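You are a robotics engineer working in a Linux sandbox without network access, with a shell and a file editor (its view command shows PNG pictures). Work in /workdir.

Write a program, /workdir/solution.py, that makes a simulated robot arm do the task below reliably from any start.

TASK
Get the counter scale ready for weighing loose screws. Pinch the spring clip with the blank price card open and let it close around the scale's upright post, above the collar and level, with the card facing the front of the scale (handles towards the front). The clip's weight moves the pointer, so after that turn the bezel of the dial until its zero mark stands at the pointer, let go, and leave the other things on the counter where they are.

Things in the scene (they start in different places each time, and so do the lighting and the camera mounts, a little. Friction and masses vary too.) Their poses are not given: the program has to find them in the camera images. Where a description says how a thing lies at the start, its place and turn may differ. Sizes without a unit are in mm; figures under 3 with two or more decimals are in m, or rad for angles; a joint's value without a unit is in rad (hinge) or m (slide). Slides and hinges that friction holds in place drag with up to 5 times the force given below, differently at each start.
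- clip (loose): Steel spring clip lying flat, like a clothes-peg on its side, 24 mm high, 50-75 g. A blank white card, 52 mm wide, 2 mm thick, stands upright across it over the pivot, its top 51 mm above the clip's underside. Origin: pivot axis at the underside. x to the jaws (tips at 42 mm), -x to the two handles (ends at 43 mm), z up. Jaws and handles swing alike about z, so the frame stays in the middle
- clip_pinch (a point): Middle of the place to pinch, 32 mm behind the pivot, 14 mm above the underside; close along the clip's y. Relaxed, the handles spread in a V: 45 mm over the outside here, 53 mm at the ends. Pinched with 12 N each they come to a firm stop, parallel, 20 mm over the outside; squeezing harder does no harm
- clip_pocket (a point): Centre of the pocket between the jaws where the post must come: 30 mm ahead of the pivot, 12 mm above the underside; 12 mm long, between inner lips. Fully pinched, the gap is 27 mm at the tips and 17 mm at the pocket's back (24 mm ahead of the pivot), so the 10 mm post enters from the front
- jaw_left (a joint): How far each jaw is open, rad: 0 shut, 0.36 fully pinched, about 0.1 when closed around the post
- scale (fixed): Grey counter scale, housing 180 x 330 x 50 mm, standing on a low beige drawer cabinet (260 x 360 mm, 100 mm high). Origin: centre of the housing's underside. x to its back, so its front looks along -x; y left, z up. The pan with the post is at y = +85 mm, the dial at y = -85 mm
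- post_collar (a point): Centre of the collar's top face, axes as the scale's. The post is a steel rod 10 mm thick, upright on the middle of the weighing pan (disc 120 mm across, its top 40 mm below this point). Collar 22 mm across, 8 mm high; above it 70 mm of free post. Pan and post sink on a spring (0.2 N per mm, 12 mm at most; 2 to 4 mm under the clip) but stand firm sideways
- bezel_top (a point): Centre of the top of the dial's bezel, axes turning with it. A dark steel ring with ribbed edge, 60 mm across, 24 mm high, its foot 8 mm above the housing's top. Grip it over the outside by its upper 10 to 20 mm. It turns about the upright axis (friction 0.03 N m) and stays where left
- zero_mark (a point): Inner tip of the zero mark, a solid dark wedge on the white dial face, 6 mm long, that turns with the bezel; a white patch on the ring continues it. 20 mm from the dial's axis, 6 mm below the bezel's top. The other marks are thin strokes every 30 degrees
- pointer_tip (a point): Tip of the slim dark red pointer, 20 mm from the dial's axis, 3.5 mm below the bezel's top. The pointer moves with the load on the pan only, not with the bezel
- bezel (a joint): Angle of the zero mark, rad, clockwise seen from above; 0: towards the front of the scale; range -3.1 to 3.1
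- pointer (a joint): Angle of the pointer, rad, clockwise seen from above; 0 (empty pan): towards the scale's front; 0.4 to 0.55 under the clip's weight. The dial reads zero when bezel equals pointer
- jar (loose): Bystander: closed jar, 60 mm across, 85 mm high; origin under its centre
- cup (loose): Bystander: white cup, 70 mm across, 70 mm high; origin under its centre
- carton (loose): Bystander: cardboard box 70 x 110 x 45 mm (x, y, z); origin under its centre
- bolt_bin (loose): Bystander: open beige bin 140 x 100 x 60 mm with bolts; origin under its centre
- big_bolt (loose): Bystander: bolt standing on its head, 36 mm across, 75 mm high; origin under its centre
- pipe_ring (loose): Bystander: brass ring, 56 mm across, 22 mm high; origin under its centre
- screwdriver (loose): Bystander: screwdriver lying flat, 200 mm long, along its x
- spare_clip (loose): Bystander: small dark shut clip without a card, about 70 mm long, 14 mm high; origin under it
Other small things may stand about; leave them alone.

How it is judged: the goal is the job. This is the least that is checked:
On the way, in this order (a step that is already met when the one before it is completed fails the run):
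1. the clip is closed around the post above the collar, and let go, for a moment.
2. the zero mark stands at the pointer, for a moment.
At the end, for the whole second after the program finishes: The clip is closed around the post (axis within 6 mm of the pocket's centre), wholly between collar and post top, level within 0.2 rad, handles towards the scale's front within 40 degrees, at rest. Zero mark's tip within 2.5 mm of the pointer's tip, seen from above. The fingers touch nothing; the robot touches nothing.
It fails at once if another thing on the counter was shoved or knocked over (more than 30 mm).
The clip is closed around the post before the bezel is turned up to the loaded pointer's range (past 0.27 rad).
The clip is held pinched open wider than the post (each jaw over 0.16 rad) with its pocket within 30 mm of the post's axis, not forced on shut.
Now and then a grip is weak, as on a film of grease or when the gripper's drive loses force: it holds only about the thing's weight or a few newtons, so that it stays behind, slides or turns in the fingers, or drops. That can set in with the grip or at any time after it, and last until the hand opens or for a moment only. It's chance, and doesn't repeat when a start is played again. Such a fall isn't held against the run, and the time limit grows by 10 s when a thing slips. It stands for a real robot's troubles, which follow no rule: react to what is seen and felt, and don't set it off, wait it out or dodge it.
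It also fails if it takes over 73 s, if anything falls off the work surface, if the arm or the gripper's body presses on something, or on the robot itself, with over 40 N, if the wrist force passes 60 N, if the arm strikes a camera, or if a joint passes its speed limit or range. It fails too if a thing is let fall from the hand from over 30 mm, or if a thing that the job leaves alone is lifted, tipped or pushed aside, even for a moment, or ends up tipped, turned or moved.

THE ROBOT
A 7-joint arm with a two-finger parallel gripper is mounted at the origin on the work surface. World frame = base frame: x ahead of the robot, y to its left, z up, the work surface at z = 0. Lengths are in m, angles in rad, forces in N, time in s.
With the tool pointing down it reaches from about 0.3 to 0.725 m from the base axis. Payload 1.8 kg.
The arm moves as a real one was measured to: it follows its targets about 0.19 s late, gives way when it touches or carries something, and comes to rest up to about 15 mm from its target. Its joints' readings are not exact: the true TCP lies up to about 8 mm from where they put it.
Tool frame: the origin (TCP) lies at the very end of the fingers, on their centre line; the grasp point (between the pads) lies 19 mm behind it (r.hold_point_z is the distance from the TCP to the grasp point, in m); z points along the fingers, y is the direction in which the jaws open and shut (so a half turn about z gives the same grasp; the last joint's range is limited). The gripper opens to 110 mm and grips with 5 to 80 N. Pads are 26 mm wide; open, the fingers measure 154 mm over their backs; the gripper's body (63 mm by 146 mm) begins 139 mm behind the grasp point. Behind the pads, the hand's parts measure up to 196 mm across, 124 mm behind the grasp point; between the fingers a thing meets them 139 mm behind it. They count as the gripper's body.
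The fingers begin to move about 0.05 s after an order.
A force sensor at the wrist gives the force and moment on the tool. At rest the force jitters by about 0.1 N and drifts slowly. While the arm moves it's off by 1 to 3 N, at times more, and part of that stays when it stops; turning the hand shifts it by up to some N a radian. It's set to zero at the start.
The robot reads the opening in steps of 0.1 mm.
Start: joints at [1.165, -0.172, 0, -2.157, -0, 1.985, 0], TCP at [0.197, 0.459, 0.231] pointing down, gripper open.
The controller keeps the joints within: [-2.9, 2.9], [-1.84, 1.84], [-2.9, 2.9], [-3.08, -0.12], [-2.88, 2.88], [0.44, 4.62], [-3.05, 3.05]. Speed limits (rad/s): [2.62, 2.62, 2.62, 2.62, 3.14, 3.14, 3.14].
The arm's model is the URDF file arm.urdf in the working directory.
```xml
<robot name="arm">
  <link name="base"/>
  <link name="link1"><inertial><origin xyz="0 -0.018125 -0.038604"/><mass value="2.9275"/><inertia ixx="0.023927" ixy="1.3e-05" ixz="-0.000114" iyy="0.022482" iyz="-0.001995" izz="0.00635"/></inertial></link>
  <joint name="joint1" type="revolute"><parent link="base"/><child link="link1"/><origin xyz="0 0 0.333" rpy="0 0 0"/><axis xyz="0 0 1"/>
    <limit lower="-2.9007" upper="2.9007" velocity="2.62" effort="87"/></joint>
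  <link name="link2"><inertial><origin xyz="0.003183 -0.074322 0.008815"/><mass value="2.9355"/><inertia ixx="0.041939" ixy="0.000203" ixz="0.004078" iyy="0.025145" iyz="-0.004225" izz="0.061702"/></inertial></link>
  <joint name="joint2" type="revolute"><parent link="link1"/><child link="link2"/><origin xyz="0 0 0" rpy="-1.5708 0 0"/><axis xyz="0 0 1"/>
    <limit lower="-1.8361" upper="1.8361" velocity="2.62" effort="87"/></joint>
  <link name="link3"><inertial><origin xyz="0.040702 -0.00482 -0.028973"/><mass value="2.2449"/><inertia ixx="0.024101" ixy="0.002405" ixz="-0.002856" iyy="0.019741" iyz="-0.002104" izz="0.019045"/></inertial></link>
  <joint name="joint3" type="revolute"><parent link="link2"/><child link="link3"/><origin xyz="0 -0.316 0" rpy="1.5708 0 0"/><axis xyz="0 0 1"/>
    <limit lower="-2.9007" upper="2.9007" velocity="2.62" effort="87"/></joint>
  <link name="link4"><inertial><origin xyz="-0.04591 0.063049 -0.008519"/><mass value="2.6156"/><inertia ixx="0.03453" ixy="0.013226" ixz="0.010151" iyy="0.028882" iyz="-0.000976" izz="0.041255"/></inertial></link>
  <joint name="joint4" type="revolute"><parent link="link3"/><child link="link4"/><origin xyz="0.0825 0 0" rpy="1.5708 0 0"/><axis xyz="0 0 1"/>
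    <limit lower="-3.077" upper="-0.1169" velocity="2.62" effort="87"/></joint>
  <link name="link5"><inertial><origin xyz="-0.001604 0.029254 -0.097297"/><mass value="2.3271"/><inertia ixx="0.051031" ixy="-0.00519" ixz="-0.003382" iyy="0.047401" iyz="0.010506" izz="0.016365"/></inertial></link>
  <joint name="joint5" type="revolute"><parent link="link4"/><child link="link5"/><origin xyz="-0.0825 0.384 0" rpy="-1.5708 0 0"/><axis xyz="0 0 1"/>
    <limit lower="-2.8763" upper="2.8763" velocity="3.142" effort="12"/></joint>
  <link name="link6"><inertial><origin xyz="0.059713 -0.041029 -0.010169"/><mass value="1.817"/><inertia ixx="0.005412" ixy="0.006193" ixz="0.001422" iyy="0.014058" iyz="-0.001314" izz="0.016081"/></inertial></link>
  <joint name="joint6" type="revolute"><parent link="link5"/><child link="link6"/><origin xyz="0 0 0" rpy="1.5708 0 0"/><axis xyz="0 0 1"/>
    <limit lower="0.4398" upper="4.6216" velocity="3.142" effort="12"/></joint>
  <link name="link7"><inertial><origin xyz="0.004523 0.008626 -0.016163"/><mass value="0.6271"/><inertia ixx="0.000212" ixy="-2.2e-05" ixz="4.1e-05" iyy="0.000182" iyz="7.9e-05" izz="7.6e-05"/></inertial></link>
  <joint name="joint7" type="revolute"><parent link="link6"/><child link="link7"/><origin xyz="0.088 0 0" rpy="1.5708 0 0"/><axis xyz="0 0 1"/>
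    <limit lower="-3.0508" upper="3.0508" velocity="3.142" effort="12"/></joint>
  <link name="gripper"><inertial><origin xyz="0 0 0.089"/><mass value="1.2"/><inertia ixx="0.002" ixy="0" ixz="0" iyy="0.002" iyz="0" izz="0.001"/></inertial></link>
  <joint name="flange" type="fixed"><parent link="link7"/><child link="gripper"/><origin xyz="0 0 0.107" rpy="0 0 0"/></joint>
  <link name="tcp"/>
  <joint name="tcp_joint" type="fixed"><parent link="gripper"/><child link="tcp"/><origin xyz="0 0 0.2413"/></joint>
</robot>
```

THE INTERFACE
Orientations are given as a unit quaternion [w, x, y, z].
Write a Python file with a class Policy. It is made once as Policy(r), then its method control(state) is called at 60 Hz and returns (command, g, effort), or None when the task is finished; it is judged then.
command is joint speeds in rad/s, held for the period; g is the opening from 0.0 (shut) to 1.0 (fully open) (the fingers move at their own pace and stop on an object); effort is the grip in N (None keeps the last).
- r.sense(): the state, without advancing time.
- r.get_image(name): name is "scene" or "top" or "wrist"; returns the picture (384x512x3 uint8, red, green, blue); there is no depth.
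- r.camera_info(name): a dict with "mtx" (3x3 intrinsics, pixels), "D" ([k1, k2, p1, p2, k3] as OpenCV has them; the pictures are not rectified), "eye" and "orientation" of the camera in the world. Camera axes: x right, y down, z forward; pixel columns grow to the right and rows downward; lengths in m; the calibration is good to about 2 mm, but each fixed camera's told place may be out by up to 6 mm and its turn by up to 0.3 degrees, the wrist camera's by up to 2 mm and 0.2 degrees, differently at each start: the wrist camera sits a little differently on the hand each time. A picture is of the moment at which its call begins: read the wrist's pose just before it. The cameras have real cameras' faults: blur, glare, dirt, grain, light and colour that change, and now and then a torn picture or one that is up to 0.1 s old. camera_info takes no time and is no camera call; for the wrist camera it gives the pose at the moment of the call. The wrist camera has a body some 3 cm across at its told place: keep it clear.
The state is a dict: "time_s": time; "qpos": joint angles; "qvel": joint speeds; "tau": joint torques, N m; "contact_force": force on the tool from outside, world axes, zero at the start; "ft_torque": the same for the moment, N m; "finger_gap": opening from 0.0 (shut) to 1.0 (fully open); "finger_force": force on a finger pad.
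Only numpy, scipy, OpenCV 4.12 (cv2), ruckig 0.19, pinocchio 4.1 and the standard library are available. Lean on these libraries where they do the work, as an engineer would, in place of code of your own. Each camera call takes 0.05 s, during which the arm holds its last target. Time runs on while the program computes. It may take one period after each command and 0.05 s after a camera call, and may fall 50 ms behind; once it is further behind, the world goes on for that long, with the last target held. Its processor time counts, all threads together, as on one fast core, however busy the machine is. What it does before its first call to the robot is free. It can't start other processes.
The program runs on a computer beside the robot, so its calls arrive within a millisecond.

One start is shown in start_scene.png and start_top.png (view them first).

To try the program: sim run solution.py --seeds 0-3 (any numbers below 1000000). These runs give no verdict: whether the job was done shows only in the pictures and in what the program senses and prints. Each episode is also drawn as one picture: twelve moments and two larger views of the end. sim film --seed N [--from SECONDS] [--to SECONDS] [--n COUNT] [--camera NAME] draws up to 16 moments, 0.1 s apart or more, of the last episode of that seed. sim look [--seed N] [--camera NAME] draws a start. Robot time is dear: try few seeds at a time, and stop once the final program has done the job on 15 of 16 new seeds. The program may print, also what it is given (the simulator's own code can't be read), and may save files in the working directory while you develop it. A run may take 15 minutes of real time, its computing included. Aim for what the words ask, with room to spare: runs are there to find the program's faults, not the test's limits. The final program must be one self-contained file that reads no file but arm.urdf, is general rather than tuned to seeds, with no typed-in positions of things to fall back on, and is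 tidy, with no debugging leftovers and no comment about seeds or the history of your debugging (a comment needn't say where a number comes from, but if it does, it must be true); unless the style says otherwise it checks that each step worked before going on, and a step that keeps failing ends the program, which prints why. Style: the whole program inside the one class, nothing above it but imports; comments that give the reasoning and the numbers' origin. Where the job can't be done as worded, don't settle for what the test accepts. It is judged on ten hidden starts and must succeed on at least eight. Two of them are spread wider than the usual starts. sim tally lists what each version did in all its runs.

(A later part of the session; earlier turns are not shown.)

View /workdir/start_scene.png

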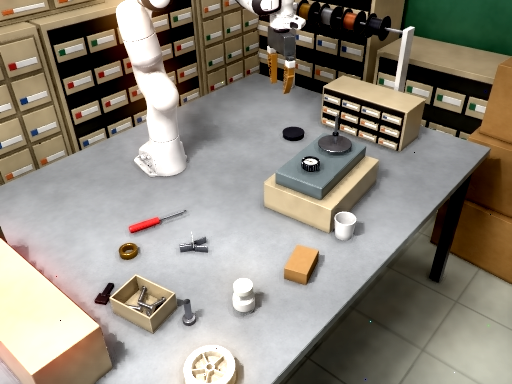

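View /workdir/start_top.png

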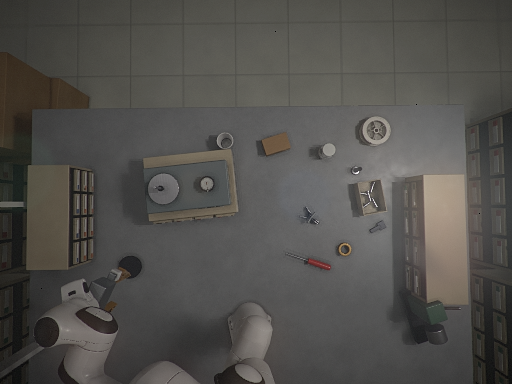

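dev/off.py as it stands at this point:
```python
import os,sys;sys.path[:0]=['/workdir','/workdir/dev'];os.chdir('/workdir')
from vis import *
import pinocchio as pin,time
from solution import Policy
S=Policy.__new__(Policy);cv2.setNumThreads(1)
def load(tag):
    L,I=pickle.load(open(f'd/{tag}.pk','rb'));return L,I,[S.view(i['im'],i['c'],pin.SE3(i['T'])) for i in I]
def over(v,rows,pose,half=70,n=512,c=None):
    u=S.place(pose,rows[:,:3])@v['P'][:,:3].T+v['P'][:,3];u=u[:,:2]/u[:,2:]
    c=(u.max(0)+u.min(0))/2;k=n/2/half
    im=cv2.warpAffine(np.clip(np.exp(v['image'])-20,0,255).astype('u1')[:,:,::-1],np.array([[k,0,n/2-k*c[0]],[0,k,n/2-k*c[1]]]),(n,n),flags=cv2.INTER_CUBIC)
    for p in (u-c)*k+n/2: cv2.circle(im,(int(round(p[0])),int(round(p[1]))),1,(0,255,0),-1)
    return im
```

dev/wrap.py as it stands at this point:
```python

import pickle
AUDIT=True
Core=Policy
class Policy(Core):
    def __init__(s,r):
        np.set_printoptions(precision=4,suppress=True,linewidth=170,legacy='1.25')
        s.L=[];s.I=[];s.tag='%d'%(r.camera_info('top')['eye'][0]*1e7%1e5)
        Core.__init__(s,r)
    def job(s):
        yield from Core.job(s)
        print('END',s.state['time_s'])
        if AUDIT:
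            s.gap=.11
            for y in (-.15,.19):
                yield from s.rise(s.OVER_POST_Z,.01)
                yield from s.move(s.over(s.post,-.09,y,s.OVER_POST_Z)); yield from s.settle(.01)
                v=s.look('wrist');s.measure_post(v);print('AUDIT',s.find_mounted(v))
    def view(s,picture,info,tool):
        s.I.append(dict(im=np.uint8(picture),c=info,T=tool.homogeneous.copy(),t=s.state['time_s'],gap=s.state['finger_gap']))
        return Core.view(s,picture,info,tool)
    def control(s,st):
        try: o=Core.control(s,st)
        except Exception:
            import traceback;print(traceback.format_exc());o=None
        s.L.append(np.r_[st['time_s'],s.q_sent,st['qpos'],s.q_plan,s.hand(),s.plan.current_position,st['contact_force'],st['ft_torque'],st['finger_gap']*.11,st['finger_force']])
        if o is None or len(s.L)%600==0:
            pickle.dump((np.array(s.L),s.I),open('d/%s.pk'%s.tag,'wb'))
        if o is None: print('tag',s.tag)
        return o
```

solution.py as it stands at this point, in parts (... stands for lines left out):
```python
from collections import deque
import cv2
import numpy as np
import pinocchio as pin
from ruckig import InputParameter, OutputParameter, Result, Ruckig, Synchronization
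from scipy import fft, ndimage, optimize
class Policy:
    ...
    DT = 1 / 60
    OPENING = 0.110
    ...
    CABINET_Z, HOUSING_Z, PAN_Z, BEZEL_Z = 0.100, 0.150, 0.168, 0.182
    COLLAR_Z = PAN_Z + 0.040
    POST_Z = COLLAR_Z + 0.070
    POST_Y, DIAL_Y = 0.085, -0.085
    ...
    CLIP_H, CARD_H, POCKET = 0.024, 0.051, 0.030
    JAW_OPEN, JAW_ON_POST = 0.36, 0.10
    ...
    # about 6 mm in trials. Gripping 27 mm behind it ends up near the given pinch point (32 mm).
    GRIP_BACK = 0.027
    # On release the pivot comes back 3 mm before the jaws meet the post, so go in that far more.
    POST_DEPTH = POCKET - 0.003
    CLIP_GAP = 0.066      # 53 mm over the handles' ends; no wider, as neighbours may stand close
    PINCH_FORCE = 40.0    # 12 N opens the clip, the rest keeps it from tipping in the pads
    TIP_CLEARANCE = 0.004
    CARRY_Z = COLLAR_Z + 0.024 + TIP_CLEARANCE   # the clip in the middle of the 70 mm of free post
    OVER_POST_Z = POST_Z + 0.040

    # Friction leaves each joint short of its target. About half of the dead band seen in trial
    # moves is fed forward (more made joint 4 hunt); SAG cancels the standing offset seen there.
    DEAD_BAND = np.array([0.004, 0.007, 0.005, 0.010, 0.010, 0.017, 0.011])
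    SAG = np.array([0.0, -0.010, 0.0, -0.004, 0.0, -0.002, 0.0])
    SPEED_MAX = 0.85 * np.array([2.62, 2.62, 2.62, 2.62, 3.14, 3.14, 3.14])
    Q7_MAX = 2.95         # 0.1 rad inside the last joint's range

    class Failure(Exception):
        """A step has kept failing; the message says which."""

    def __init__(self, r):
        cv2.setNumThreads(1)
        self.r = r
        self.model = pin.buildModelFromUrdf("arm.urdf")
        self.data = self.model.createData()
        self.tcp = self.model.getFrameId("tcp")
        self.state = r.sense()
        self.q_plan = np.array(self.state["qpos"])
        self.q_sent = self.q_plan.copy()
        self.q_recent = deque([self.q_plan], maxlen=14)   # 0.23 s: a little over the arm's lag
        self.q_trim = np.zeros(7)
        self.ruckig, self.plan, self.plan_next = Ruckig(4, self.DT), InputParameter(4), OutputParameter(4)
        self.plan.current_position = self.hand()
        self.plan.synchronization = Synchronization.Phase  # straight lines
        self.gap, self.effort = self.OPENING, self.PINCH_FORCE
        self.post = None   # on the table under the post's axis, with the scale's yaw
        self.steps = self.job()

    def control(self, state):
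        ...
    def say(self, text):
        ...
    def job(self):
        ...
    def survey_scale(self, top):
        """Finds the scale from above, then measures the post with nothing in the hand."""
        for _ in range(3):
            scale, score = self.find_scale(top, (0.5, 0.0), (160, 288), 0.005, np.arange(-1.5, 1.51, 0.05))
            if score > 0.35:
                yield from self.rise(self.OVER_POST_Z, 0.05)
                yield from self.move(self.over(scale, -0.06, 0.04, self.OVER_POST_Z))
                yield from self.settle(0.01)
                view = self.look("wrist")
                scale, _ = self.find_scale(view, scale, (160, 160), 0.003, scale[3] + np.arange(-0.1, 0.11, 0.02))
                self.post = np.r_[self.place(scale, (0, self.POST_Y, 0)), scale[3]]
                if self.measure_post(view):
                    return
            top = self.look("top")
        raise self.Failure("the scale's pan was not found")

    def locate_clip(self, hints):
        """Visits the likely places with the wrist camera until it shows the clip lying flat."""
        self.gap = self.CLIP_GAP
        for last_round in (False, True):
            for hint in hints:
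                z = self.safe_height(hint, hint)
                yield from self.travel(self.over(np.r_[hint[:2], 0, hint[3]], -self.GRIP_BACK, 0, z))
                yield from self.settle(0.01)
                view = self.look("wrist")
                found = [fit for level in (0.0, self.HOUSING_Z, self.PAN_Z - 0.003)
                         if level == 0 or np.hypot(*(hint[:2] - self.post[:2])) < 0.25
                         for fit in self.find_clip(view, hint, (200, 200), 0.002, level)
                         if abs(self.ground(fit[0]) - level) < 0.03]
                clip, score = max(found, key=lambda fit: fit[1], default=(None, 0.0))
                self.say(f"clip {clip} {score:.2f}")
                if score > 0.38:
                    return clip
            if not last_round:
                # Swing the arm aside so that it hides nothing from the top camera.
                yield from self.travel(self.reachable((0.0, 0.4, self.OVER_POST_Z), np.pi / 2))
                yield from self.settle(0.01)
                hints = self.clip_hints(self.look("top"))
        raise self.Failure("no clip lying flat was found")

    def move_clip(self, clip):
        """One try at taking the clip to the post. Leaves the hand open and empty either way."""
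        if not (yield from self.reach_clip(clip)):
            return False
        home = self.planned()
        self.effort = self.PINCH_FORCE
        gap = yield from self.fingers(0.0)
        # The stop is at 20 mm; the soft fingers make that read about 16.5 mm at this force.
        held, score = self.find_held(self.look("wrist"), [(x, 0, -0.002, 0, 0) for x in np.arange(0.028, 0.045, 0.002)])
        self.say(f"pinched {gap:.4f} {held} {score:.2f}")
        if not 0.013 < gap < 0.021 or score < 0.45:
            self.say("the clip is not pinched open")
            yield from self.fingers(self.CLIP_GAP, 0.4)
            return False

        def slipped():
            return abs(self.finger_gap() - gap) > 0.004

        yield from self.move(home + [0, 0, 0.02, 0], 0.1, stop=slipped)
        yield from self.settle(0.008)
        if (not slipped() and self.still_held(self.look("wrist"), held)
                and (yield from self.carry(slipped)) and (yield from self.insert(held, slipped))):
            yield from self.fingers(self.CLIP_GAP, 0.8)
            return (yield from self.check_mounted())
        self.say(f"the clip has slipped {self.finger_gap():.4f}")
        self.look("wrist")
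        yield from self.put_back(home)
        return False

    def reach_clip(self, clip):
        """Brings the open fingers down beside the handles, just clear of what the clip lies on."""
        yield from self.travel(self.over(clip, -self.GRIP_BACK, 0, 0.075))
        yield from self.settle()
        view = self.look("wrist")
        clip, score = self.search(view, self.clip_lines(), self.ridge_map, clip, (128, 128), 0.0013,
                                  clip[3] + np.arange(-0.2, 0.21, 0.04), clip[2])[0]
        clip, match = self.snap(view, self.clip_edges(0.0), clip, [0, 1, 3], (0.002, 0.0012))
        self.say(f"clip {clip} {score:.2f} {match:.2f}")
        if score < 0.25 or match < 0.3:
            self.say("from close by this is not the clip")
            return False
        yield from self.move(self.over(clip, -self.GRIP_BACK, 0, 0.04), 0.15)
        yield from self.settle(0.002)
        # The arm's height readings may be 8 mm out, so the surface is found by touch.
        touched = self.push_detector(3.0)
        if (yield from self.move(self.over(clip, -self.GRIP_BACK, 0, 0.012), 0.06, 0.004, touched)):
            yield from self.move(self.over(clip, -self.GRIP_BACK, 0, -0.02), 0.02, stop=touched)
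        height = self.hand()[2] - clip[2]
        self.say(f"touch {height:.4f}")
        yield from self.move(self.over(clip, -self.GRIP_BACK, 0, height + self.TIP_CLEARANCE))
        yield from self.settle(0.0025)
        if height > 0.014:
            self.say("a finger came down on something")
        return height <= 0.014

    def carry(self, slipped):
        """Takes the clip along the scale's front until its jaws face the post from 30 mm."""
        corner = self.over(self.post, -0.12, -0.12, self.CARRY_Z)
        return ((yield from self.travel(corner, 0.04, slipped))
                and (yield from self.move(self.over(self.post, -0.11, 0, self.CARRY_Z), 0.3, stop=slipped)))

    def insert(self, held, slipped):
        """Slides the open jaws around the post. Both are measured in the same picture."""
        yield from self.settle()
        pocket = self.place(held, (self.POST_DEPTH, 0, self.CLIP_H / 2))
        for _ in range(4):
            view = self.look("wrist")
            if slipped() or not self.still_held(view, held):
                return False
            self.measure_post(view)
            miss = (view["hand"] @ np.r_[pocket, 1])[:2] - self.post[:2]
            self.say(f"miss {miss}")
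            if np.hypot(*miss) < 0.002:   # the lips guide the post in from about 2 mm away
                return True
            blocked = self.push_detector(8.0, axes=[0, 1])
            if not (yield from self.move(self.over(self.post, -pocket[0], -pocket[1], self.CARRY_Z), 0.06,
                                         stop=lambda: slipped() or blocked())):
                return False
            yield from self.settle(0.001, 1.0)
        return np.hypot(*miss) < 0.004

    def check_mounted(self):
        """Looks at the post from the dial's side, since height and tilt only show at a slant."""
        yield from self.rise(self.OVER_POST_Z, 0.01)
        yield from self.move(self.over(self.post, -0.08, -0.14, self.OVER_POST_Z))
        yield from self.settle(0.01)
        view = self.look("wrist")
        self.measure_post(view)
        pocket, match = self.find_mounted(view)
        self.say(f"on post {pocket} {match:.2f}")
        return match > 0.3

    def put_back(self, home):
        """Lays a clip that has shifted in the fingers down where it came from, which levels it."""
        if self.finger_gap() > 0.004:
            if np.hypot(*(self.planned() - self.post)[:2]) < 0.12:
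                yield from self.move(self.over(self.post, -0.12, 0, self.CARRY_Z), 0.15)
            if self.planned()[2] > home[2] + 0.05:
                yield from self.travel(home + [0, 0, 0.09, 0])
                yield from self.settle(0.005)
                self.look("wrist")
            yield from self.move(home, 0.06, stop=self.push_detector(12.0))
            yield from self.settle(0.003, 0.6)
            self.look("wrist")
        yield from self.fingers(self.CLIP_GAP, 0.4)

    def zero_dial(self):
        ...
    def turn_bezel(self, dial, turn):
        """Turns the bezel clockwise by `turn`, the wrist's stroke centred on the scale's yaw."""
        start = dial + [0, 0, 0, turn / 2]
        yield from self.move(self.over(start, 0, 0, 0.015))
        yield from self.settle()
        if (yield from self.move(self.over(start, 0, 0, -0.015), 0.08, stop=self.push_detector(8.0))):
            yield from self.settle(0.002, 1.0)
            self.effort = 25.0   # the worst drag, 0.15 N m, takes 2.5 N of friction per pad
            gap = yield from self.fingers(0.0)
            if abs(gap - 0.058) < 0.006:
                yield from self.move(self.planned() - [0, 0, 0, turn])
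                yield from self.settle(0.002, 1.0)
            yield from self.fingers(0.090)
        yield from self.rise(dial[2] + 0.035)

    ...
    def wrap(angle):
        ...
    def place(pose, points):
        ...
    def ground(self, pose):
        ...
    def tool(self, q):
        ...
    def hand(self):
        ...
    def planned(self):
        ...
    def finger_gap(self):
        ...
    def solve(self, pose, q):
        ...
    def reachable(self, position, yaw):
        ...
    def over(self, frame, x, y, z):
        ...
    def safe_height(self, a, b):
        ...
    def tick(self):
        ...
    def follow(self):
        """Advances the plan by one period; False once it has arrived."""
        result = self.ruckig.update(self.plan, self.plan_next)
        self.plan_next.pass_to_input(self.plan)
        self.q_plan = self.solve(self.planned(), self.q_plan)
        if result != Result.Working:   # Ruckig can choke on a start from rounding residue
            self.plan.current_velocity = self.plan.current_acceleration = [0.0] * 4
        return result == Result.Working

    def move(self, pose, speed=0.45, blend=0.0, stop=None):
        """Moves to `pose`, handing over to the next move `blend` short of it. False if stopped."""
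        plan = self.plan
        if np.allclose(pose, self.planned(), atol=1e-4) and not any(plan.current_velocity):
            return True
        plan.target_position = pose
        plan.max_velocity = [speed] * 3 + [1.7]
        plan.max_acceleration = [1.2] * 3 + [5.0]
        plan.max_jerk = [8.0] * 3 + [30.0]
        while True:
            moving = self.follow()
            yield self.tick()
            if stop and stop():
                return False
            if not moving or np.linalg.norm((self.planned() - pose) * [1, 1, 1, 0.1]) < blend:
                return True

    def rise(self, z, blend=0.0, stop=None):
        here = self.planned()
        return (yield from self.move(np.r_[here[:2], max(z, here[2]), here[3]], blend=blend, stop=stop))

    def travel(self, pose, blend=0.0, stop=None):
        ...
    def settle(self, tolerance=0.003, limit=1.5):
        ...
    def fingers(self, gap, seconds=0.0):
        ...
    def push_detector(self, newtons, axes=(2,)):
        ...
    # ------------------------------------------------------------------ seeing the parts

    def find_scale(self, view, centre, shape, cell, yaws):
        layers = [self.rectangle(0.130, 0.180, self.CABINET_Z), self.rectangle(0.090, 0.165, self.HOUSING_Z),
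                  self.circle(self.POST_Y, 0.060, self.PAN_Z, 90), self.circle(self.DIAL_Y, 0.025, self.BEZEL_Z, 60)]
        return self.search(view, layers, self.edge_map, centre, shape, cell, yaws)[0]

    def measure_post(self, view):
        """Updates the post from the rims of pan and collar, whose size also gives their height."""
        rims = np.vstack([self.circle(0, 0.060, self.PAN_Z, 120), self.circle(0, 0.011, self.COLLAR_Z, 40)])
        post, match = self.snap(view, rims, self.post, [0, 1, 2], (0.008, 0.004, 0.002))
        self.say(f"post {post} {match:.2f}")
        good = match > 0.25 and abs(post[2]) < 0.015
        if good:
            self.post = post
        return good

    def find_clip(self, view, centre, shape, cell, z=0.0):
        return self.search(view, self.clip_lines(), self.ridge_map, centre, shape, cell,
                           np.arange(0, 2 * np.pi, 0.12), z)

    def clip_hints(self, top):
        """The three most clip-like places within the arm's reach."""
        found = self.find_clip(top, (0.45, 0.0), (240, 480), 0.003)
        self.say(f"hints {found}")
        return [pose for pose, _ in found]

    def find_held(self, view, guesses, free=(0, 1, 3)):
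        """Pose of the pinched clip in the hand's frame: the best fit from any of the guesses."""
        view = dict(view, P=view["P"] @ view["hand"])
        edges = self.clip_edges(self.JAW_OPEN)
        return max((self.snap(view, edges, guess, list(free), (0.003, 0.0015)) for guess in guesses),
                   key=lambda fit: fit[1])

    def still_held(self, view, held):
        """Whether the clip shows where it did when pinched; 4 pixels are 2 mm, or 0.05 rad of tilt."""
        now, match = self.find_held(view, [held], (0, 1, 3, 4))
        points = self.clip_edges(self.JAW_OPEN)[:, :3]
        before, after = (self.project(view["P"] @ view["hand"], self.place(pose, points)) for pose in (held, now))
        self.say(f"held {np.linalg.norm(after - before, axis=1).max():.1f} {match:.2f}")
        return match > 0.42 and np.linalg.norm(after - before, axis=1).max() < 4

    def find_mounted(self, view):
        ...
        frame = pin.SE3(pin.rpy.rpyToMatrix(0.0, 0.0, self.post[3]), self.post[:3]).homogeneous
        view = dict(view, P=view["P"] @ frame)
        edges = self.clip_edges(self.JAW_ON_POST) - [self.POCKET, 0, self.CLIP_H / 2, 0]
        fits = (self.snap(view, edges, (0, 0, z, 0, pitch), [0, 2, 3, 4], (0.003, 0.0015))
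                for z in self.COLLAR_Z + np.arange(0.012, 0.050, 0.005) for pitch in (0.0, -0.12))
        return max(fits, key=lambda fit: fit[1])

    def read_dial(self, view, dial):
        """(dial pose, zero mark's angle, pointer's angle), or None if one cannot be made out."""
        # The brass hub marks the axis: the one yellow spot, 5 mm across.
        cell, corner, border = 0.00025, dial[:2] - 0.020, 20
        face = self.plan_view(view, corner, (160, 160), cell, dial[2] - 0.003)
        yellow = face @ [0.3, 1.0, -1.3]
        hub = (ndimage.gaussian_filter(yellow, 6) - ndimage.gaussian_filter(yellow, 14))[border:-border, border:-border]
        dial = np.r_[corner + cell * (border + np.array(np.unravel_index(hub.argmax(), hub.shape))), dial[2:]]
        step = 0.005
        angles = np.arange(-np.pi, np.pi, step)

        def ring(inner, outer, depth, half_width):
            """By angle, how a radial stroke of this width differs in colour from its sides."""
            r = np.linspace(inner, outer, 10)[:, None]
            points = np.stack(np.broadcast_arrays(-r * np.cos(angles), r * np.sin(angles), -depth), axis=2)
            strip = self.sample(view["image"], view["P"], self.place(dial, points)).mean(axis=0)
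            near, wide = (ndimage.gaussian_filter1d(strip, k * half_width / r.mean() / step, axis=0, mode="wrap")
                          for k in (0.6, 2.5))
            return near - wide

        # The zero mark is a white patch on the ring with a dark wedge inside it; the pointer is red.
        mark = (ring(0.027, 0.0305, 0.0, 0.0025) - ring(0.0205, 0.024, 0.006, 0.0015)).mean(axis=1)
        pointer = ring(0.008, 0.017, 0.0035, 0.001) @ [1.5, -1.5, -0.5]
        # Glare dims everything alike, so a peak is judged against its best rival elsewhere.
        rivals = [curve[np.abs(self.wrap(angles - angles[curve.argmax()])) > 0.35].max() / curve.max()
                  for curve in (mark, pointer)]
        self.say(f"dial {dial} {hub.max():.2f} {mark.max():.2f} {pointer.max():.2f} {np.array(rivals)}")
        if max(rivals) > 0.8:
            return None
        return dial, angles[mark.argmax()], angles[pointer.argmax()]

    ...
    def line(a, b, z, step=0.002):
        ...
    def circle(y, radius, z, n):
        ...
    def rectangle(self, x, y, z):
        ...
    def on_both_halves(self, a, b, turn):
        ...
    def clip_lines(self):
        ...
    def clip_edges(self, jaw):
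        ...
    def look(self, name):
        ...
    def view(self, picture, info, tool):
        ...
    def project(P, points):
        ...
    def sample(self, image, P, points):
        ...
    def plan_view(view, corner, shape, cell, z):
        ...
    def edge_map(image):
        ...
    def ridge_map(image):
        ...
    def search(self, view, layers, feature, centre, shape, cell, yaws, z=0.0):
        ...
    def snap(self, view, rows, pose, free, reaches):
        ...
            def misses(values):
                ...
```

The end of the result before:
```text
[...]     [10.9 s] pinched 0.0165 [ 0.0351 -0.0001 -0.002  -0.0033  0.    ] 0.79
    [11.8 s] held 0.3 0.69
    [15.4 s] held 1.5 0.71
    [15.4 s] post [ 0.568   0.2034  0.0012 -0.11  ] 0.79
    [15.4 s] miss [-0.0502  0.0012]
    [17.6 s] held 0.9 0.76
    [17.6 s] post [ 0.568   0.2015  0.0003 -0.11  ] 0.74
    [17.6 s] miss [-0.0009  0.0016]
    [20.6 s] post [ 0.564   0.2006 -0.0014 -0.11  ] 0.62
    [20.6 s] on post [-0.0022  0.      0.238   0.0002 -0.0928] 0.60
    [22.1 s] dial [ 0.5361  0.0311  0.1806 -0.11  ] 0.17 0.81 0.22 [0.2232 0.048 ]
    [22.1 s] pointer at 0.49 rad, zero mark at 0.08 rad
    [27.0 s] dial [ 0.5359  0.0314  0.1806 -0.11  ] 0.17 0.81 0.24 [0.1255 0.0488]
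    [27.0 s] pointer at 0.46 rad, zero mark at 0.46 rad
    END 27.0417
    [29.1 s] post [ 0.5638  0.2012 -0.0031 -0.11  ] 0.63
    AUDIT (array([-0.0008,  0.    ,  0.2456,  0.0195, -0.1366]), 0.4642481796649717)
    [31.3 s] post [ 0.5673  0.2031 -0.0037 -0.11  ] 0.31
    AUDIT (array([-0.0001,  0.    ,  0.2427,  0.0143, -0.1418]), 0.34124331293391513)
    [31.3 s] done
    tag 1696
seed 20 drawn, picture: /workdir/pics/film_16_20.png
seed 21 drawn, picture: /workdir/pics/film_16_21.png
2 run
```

```bash
cd /workdir/dev; python -c "
from off import *
S.say=print
o=[]
for t,post in ((7039,[.5832,.3062,.0005,.07]),(1696,[.568,.2015,-.002,-.11])):
    L,I,V=load(t)
    for k in (8,11,12):
        rims = np.vstack([S.circle(0, 0.060, S.PAN_Z, 120), S.circle(0, 0.011, S.COLLAR_Z, 40)])
        S.post,m=S.snap(V[k],rims,post,[0,1],(.008,.004,.002));p,sc=S.find_mounted(V[k]);print(S.post,m,p,sc)
        frame = pin.SE3(pin.rpy.rpyToMatrix(0.0, 0.0, S.post[3]), S.post[:3]).homogeneous
        o.append(over(dict(V[k],P=V[k]['P']@frame),(S.clip_edges(.1)-[.03,0,.012,0])[::2],p,62))
mont(o,3)
"
```

View /workdir/m.png

```text
[0.5794 0.3045 0.0005 0.07  ] 0.6352990699001406 [-0.003   0.      0.2389  0.0236 -0.0319] 0.5875154671363447
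[0.5786 0.3046 0.0005 0.07  ] 0.5831657356464883 [-0.0016  0.      0.2378 -0.0013 -0.0915] 0.534653043802914
[0.5892 0.3076 0.0005 0.07  ] 0.6552386585663349 [-0.003   0.      0.2393 -0.0364 -0.0722] 0.6174534577862544
[ 0.5641  0.2004 -0.002  -0.11  ] 0.653869304012705 [-0.0022  0.      0.239   0.0002 -0.0943] 0.5884675437061516
[ 0.5636  0.2009 -0.002  -0.11  ] 0.6237935026710468 [-0.0014  0.      0.2464  0.0044 -0.105 ] 0.4770573738023513
[ 0.5688  0.2039 -0.002  -0.11  ] 0.30305950272631665 [ 0.0027  0.      0.2422  0.0174 -0.0933] 0.38309234512080137
```

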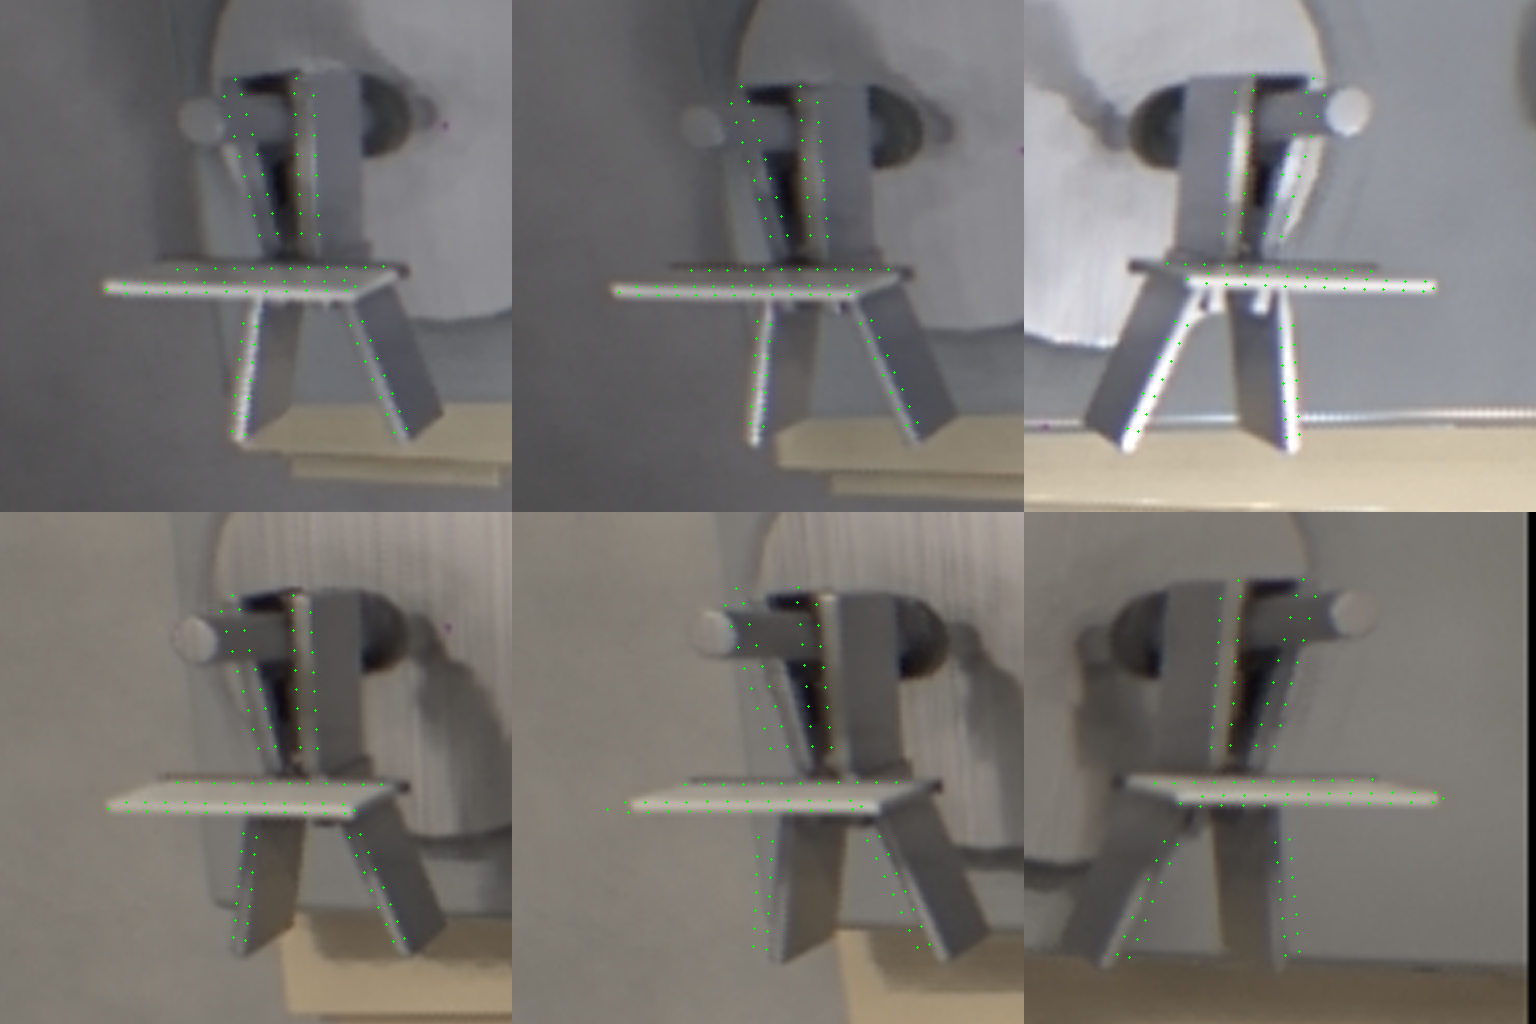

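```bash
cd /workdir; python - <<'E'
s=open('solution.py').read()
def rep(a,b):
    global s
    assert a in s,a
    s=s.replace(a,b)
def block(a,b,new):
    global s
    s=s[:s.index(a)]+new+s[s.index(b):]
block("    def measure_post","    def find_clip",'''    def find_post(self, view, free):
        """The post from the rims of pan and collar; the last estimate if they do not show well."""
        rims = np.vstack([self.circle(0, 0.060, self.PAN_Z, 120), self.circle(0, 0.011, self.COLLAR_Z, 40)])
        post, match = self.snap(view, rims, self.post, free, (0.008, 0.004, 0.002))
        self.say(f"post {post} {match:.2f}")
        good = match > 0.35 and abs(post[2]) < 0.015
        return (post if good else self.post), good

''')
rep('''                if self.measure_post(view):
''','''                # Seen from above and unobstructed, the pan's size also gives its height.
                self.post, good = self.find_post(view, [0, 1, 2])
                if good:
''')
rep('''            self.measure_post(view)
            miss''','''            self.post, _ = self.find_post(view, [0, 1])
            miss''')
rep('''        view = self.look("wrist")
        self.measure_post(view)
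        pocket, match = self.find_mounted(view)''','''        pocket, match = self.find_mounted(self.look("wrist"))''')
block("        frame = pin.SE3","    def read_dial",'''        post, _ = self.find_post(view, [0, 1])
        view = dict(view, P=view["P"] @ pin.SE3(pin.rpy.rpyToMatrix(0.0, 0.0, post[3]), post[:3]).homogeneous)
        edges = self.clip_edges(self.JAW_ON_POST) - [self.POCKET, 0, self.CLIP_H / 2, 0]
        fits = (self.snap(view, edges, (-0.002, 0, z, 0, pitch), [0, 2, 3, 4], (0.002, 0.0012))
                for z in self.COLLAR_Z + np.arange(0.012, 0.046, 0.004) for pitch in (0.0, -0.08, -0.16))
        return max(fits, key=lambda fit: fit[1])

''')
open('solution.py','w').write(s)
w=open('dev/wrap.py').read()
w=w.replace("for y in (-.15,.19):","for y in AUDIT:").replace("AUDIT=True","AUDIT=(-.14,)*6").replace("-.09,y","-.08,y").replace("s.measure_post(v);print('AUDIT',s.find_mounted(v))","print('AUDIT',s.state['time_s'],s.find_mounted(v))\n                for _ in range(300*(len(AUDIT)>2)): yield s.tick()")
open('dev/wrap.py','w').write(w)
E
sh run.sh 21 | grep -E "on post|AUDIT|END|seed|pointer"; cd dev; python -c "
from off import *
L,I,V=load(1696)
mont([cv2.resize(I[k]['im'][70:200,30:160,::-1],(520,520),interpolation=cv2.INTER_CUBIC) for k in (8,-6,-1)])"
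```

View /workdir/m.png

```text
seed 21: ran (62.88 s, 1.45 s of it while the program computed)
    [20.6 s] on post [-0.002   0.      0.2364 -0.0012 -0.0925] 0.62
    [22.2 s] pointer at 0.48 rad, zero mark at 0.07 rad
    [27.2 s] pointer at 0.47 rad, zero mark at 0.47 rad
    END 27.2
    AUDIT 29.0333 (array([-0.0019,  0.    ,  0.236 ,  0.0032, -0.0898]), 0.6144527448570448)
    AUDIT 34.4 (array([-0.0018,  0.    ,  0.236 , -0.008 , -0.1066]), 0.6509222546188292)
    AUDIT 39.8167 (array([-0.0023,  0.    ,  0.2358,  0.0065, -0.0781]), 0.6447955517174222)
    AUDIT 45.2083 (array([-0.0021,  0.    ,  0.2358,  0.0039, -0.0822]), 0.6106725316467004)
    AUDIT 50.6667 (array([-0.0021,  0.    ,  0.2358,  0.0026, -0.0867]), 0.6313087633037406)
    AUDIT 56.2 (array([-0.0019,  0.    ,  0.2359, -0.006 , -0.1023]), 0.6559769137113225)
seed 21 drawn, picture: /workdir/pics/film_17_21.png
```

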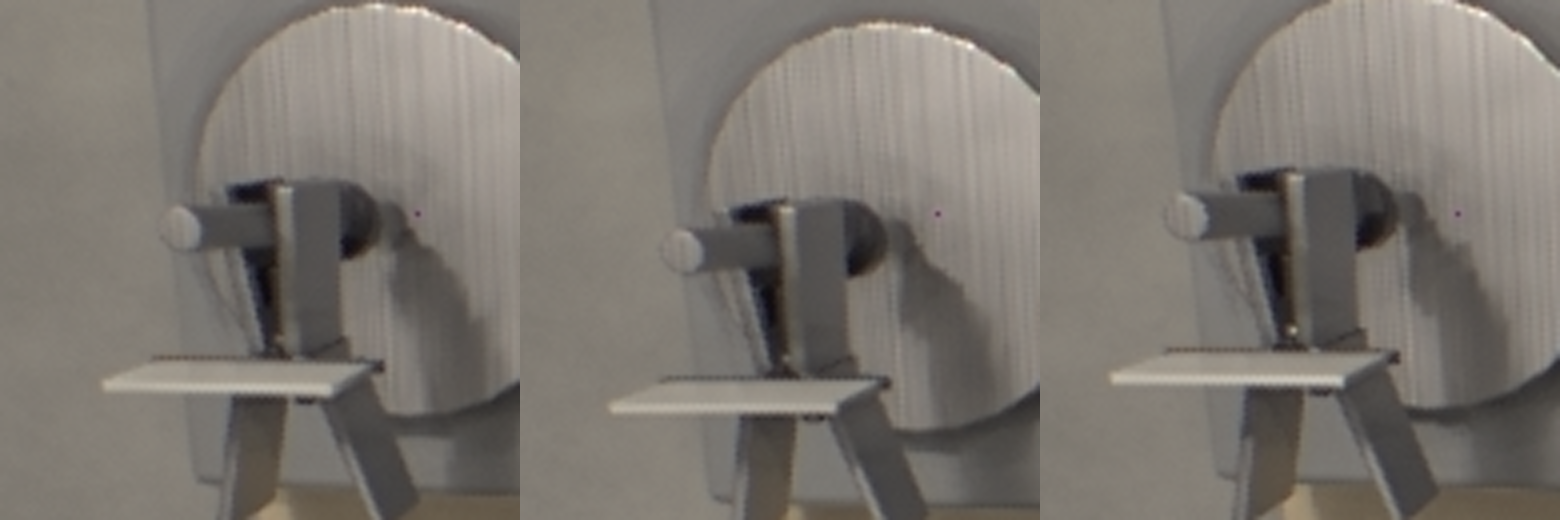

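```bash
cd /workdir; python - <<'E'
s=open('solution.py').read()
def rep(a,b):
    global s
    assert a in s,a
    s=s.replace(a,b)
def block(a,b,new):
    global s
    s=s[:s.index(a)]+new+s[s.index(b):]
rep('''    CARRY_Z = COLLAR_Z + 0.024 + TIP_CLEARANCE   # the clip in the middle of the 70 mm of free post
''','''    CARRY_Z = COLLAR_Z + 0.027 + TIP_CLEARANCE   # mid-post, and 4 mm for the sag on release
''')
rep("SPEED_MAX = 0.85","SPEED_MAX = 0.8")
rep('''        self.plan.current_position = self.hand()
''','''        self.plan.current_position = self.start = self.hand()
''')
rep('''self.reachable((0.0, 0.4, self.OVER_POST_Z), np.pi / 2)''','''np.r_[self.start[:2], self.OVER_POST_Z, self.start[3]]''')
rep("# Swing the arm aside so that it hides nothing from the top camera.","# Back where it started, the arm hides little from the top camera.")
rep('''        if result != Result.Working:   # Ruckig can choke on a start from rounding residue
            self.plan.current_velocity = self.plan.current_acceleration = [0.0] * 4
''','')
block("            moving = self.follow()","    def rise",'''            moving = self.follow()
            yield self.tick()
            stopped = bool(stop and stop())
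            if stopped or not moving:
                # The arm's lag softens a stop; exact zeros keep Ruckig from choking on residue.
                plan.current_velocity = plan.current_acceleration = [0.0] * 4
                return not stopped
            if np.linalg.norm((self.planned() - pose) * [1, 1, 1, 0.1]) < blend:
                return True

''')
block('        found = self.find_clip(top','    def find_held','''        found = self.find_clip(top, (0.45, 0.0), (240, 400), 0.003)
        self.say(f"hints {found}")
        return [pose for pose, _ in found if 0.25 < np.hypot(*pose[:2]) < 0.78]

''')
rep("The three most clip-like places within the arm's reach.","The most clip-like places within the arm's reach, best first.")
block("    def move_clip","    def carry",'''    def move_clip(self, clip):
        """One try at taking the clip to the post. Leaves the hand open and empty either way."""
        if not (yield from self.reach_clip(clip)):
            return False
        home = self.planned()
        self.effort = self.PINCH_FORCE
        gap = yield from self.fingers(0.0)
        held, match = self.find_held(self.look("wrist"), np.arange(0.028, 0.045, 0.002))
        self.say(f"pinched {gap:.4f} {held} {match:.2f}")
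        # The stop is at 20 mm; the soft fingers make that read about 16.5 mm at this force.
        if not 0.013 < gap < 0.021 or match < 0.42:
            self.say("the clip is not pinched open")
            yield from self.fingers(self.CLIP_GAP, 0.4)
            return False

        def slipped():
            return abs(self.finger_gap() - gap) > 0.004

        # See that the clip comes along, and level, before leaving the place where it can lie.
        yield from self.move(home + [0, 0, 0.02, 0], 0.1, stop=slipped)
        yield from self.settle(0.008)
        if (not slipped() and self.still_held(self.look("wrist"), held)
                and (yield from self.carry(slipped)) and (yield from self.insert(held, slipped))):
            yield from self.fingers(self.CLIP_GAP, 0.8)
            pocket = yield from self.inspect_post()
            if pocket is None:
                self.say("the clip is not on the post")
                return False
            height, tilt = pocket[2] - self.COLLAR_Z, pocket[4]
            self.say(f"clip on the post, its middle {height * 1000:.0f} mm above the collar, tilt {tilt:.2f} rad")
            if abs(pocket[0]) < 0.005 and 0.014 < height < 0.056 and abs(tilt) < 0.18:
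                return True
            self.say("it sits badly and is taken off again")
            yield from self.take_off(pocket)
        else:
            self.say("the clip has slipped or met something")
        yield from self.put_back(home)
        return False

    def reach_clip(self, clip):
        """Brings the open fingers down beside the handles, just clear of what the clip lies on."""
        yield from self.travel(self.over(clip, -self.GRIP_BACK, 0, 0.075))
        yield from self.settle()
        view = self.look("wrist")
        clip, score = self.search(view, self.clip_lines(), self.ridge_map, clip, (128, 128), 0.0013,
                                  clip[3] + np.arange(-0.2, 0.21, 0.04), clip[2])[0]
        clip, match = self.snap(view, self.clip_edges(0.0), clip, [0, 1, 3], (0.002, 0.0012))
        self.say(f"clip {clip} {score:.2f} {match:.2f}")
        if match < 0.35:
            self.say("from close by this is not the clip")
            return False

        def at(height):
            return self.over(clip, -self.GRIP_BACK, 0, height)

        yield from self.move(at(0.04), 0.15)
        yield from self.settle(0.002)
        touched = self.push_detector(3.0)
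        free = yield from self.move(at(0.012), 0.06, 0.004, touched)
        # The arm's height readings may be 8 mm out, so the table is found by touch. On the scale
        # (after a drop) that would press the pan down, and the measured height has to do.
        floor = self.post[2]
        if free and clip[2] == 0:
            yield from self.move(at(-0.02), 0.02, stop=touched)
            floor = self.hand()[2]
        self.say(f"touch {floor:.4f}")
        if not free or floor > 0.013:
            self.say("a finger came down on something")
            return False
        yield from self.move(at(floor + self.TIP_CLEARANCE))
        yield from self.settle(0.0025)
        return True

''')
block("    def check_mounted","    def put_back",'''    def inspect_post(self):
        """Pose of the clip's pocket in the post's frame, or None if no clip is seen there."""
        yield from self.rise(self.OVER_POST_Z, 0.01)
        for x, y in ((-0.08, -0.14), (-0.05, -0.10)):   # height and tilt only show at a slant
            yield from self.move(self.over(self.post, x, y, self.OVER_POST_Z))
            yield from self.settle(0.01)
            pocket, match = self.find_mounted(self.look("wrist"))
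            self.say(f"on post {pocket} {match:.2f}")
            if match > 0.33:
                return pocket
        return None

    def take_off(self, pocket):
        grip = self.place(pocket, (-self.POCKET - self.GRIP_BACK, 0, self.TIP_CLEARANCE - self.CLIP_H / 2))
        yield from self.move(self.over(self.post, grip[0], grip[1], self.OVER_POST_Z))
        yield from self.settle()
        yield from self.move(self.over(self.post, *grip), 0.08, stop=self.push_detector(5.0))
        yield from self.settle(0.002)
        yield from self.fingers(0.0)

''')
rep('''    def find_held(self, view, guesses, free=(0, 1, 3)):
        """Pose of the pinched clip in the hand's frame: the best fit from any of the guesses."""
        view = dict(view, P=view["P"] @ view["hand"])
        edges = self.clip_edges(self.JAW_OPEN)
        return max((self.snap(view, edges, guess, list(free), (0.003, 0.0015)) for guess in guesses),
                   key=lambda fit: fit[1])
''','''    def find_held(self, view, pivots):
        """Pose of the pinched, level clip in the hand's frame, its pivot near one of `pivots`."""
        view, edges = dict(view, P=view["P"] @ view["hand"]), self.clip_edges(self.JAW_OPEN)
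        fits = (self.snap(view, edges, (x, 0, -self.TIP_CLEARANCE / 2, 0, 0), [0, 1, 3], (0.003, 0.0015)) for x in pivots)
        return max(fits, key=lambda fit: fit[1])
''')
block('        now, match = self.find_held(view, [held]','        self.say(f"held {np','''        view, edges = dict(view, P=view["P"] @ view["hand"]), self.clip_edges(self.JAW_OPEN)
        now, match = self.snap(view, edges, held, [0, 1, 3, 4], (0.003, 0.0015))
        before, after = (self.project(view["P"], self.place(pose, edges[:, :3])) for pose in (held, now))
''')
rep("return match > 0.42 and np","return match > 0.38 and np")
rep("self.over(start, 0, 0, -0.015), 0.08","self.over(start, 0, 0, -0.014), 0.08")
open('solution.py','w').write(s)
w=open('dev/wrap.py').read()
w=w.replace("AUDIT=(-.14,)*6","AUDIT=()\nFAULT=None")
w=w.replace("        s.L.append(","""        if FAULT and o is not None:
            kind,delay,dur=FAULT
            if not hasattr(s,'t0') and .14<st['finger_gap']<.16 and st['finger_force']>30: s.t0=st['time_s']
            if hasattr(s,'t0') and 0<st['time_s']-s.t0-delay<dur and not hasattr(s,'over_'):
                if s.gap>.001: s.over_=1
                elif kind=='weak': o=(o[0],o[1],5.)
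                else: o=(o[0],.55,o[2])
        s.L.append(""")
open('dev/wrap.py','w').write(w)
E
cat > run.sh <<'E'
cd /workdir; cat solution.py dev/wrap.py > dev/rec.py; [ -n "$2" ] && echo "$2" >> dev/rec.py; sim run dev/rec.py --seeds $1 | tee -a dev/all.log
E
sh run.sh 3 "FAULT=('weak',2.5,99)"; sh run.sh 7 "FAULT=('drop',3.0,.3)"
```

```text
seed 3: ran (47.86 s, 0.38 s of it while the program computed)
  peaks (forces smoothed over 0.04 s; joint_speed as a share of its limit): {'wrist_N': 5.39, 'joint_speed': 0.51}
  printed:
    [ 0.0 s] hints [(array([ 0.597, -0.375,  0.   ,  4.08 ]), 0.4080263990908861), (array([ 0.63 , -0.441,  0.   ,  3.   ]), 0.23392555583268404), (array([0.285, 0.474, 0.   , 0.   ]), 0.23063799180090427)]
    [ 2.3 s] post [0.562  0.3514 0.0003 0.02  ] 0.83
    [ 5.6 s] clip [ 0.597 -0.377  0.     4.08 ] 0.70
    [ 7.3 s] clip [ 0.5964 -0.3746  0.      4.0752] 0.69 0.81
    [10.2 s] touch 0.0032
    [11.4 s] pinched 0.0165 [ 0.0337 -0.0009 -0.002  -0.0166  0.    ] 0.72
    [12.2 s] held 1.2 0.59
    [13.8 s] the clip has slipped or met something
    [20.3 s] clip [ 0.5957 -0.3766  0.      4.08  ] 0.63
    [22.1 s] clip [ 0.5954 -0.3734  0.      4.0541] 0.68 0.79
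    [25.8 s] touch 0.0032
    [27.1 s] pinched 0.0165 [ 0.0337 -0.0007 -0.002   0.0055  0.    ] 0.70
    [28.2 s] held 1.5 0.65
    [32.5 s] held 1.9 0.70
    [32.5 s] post [0.5626 0.3537 0.0003 0.02  ] 0.69
    [32.5 s] miss [-0.0505 -0.0054]
    [34.6 s] held 1.9 0.65
    [34.6 s] post [0.5621 0.3517 0.0003 0.02  ] 0.68
    [34.6 s] miss [-0.001  -0.0001]
    [37.7 s] post [0.559  0.3506 0.0003 0.02  ] 0.67
    [37.7 s] on post [-0.0016  0.      0.24   -0.0196 -0.107 ] 0.58
    [37.7 s] clip on the post, its middle 32 mm above the collar, tilt -0.11 rad
    [39.3 s] dial [0.5578 0.1785 0.1823 0.02  ] 0.15 0.89 0.22 [0.195  0.0273]
    [39.3 s] pointer at 0.45 rad, zero mark at -0.52 rad
    [46.4 s] dial [0.5575 0.179  0.1823 0.02  ] 0.14 0.74 0.17 [0.2016 0.0559]
    [46.4 s] pointer at 0.46 rad, zero mark at 0.42 rad
    END 46.4083
    [46.4 s] done
    tag 27890
seed 3 drawn, picture: /workdir/pics/film_18_3.png
1 run
seed 7: ran (33.49 s, 0.53 s of it while the program computed)
  peaks (forces smoothed over 0.04 s; joint_speed as a share of its limit): {'wrist_N': 5.1, 'joint_speed': 0.5}
  printed:
    [ 0.0 s] hints [(array([ 0.552, -0.318,  0.   ,  3.   ]), 0.4237865973263979), (array([0.279, 0.465, 0.   , 6.12 ]), 0.23572122864425182), (array([ 0.711, -0.378,  0.   ,  3.48 ]), 0.23188546299934387)]
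    [ 2.3 s] post [ 0.4936  0.3358  0.0122 -0.05  ] 0.51
    [ 5.7 s] clip [ 0.554 -0.34   0.     3.   ] 0.72
    [ 7.4 s] clip [ 0.5526 -0.3375  0.      3.0178] 0.64 0.72
    [10.1 s] touch 0.0027
    [11.2 s] pinched 0.0165 [ 0.0349 -0.0002 -0.002  -0.0054  0.    ] 0.70
    [12.3 s] held 0.6 0.61
    [14.2 s] the clip has slipped or met something
    [21.3 s] clip [ 0.7391 -0.4028  0.      4.2   ] 0.20
    [22.3 s] clip [ 0.628 -0.308  0.     4.56 ] 0.14
    [26.5 s] hints [(array([0.279, 0.465, 0.   , 6.12 ]), 0.23524554073810577), (array([0.516, 0.03 , 0.   , 0.   ]), 0.2350485548377037), (array([0.516, 0.183, 0.   , 6.   ]), 0.23088091984391212)]
    [28.6 s] clip [0.275 0.543 0.    1.2  ] 0.17
    [30.5 s] clip [0.526 0.026 0.    3.12 ] 0.23
    [31.9 s] clip [0.488 0.195 0.15  1.32 ] 0.16
    [31.9 s] giving up: no clip lying flat was found
    tag 51262
seed 7 drawn, picture: /workdir/pics/film_19_7.png
1 run
```

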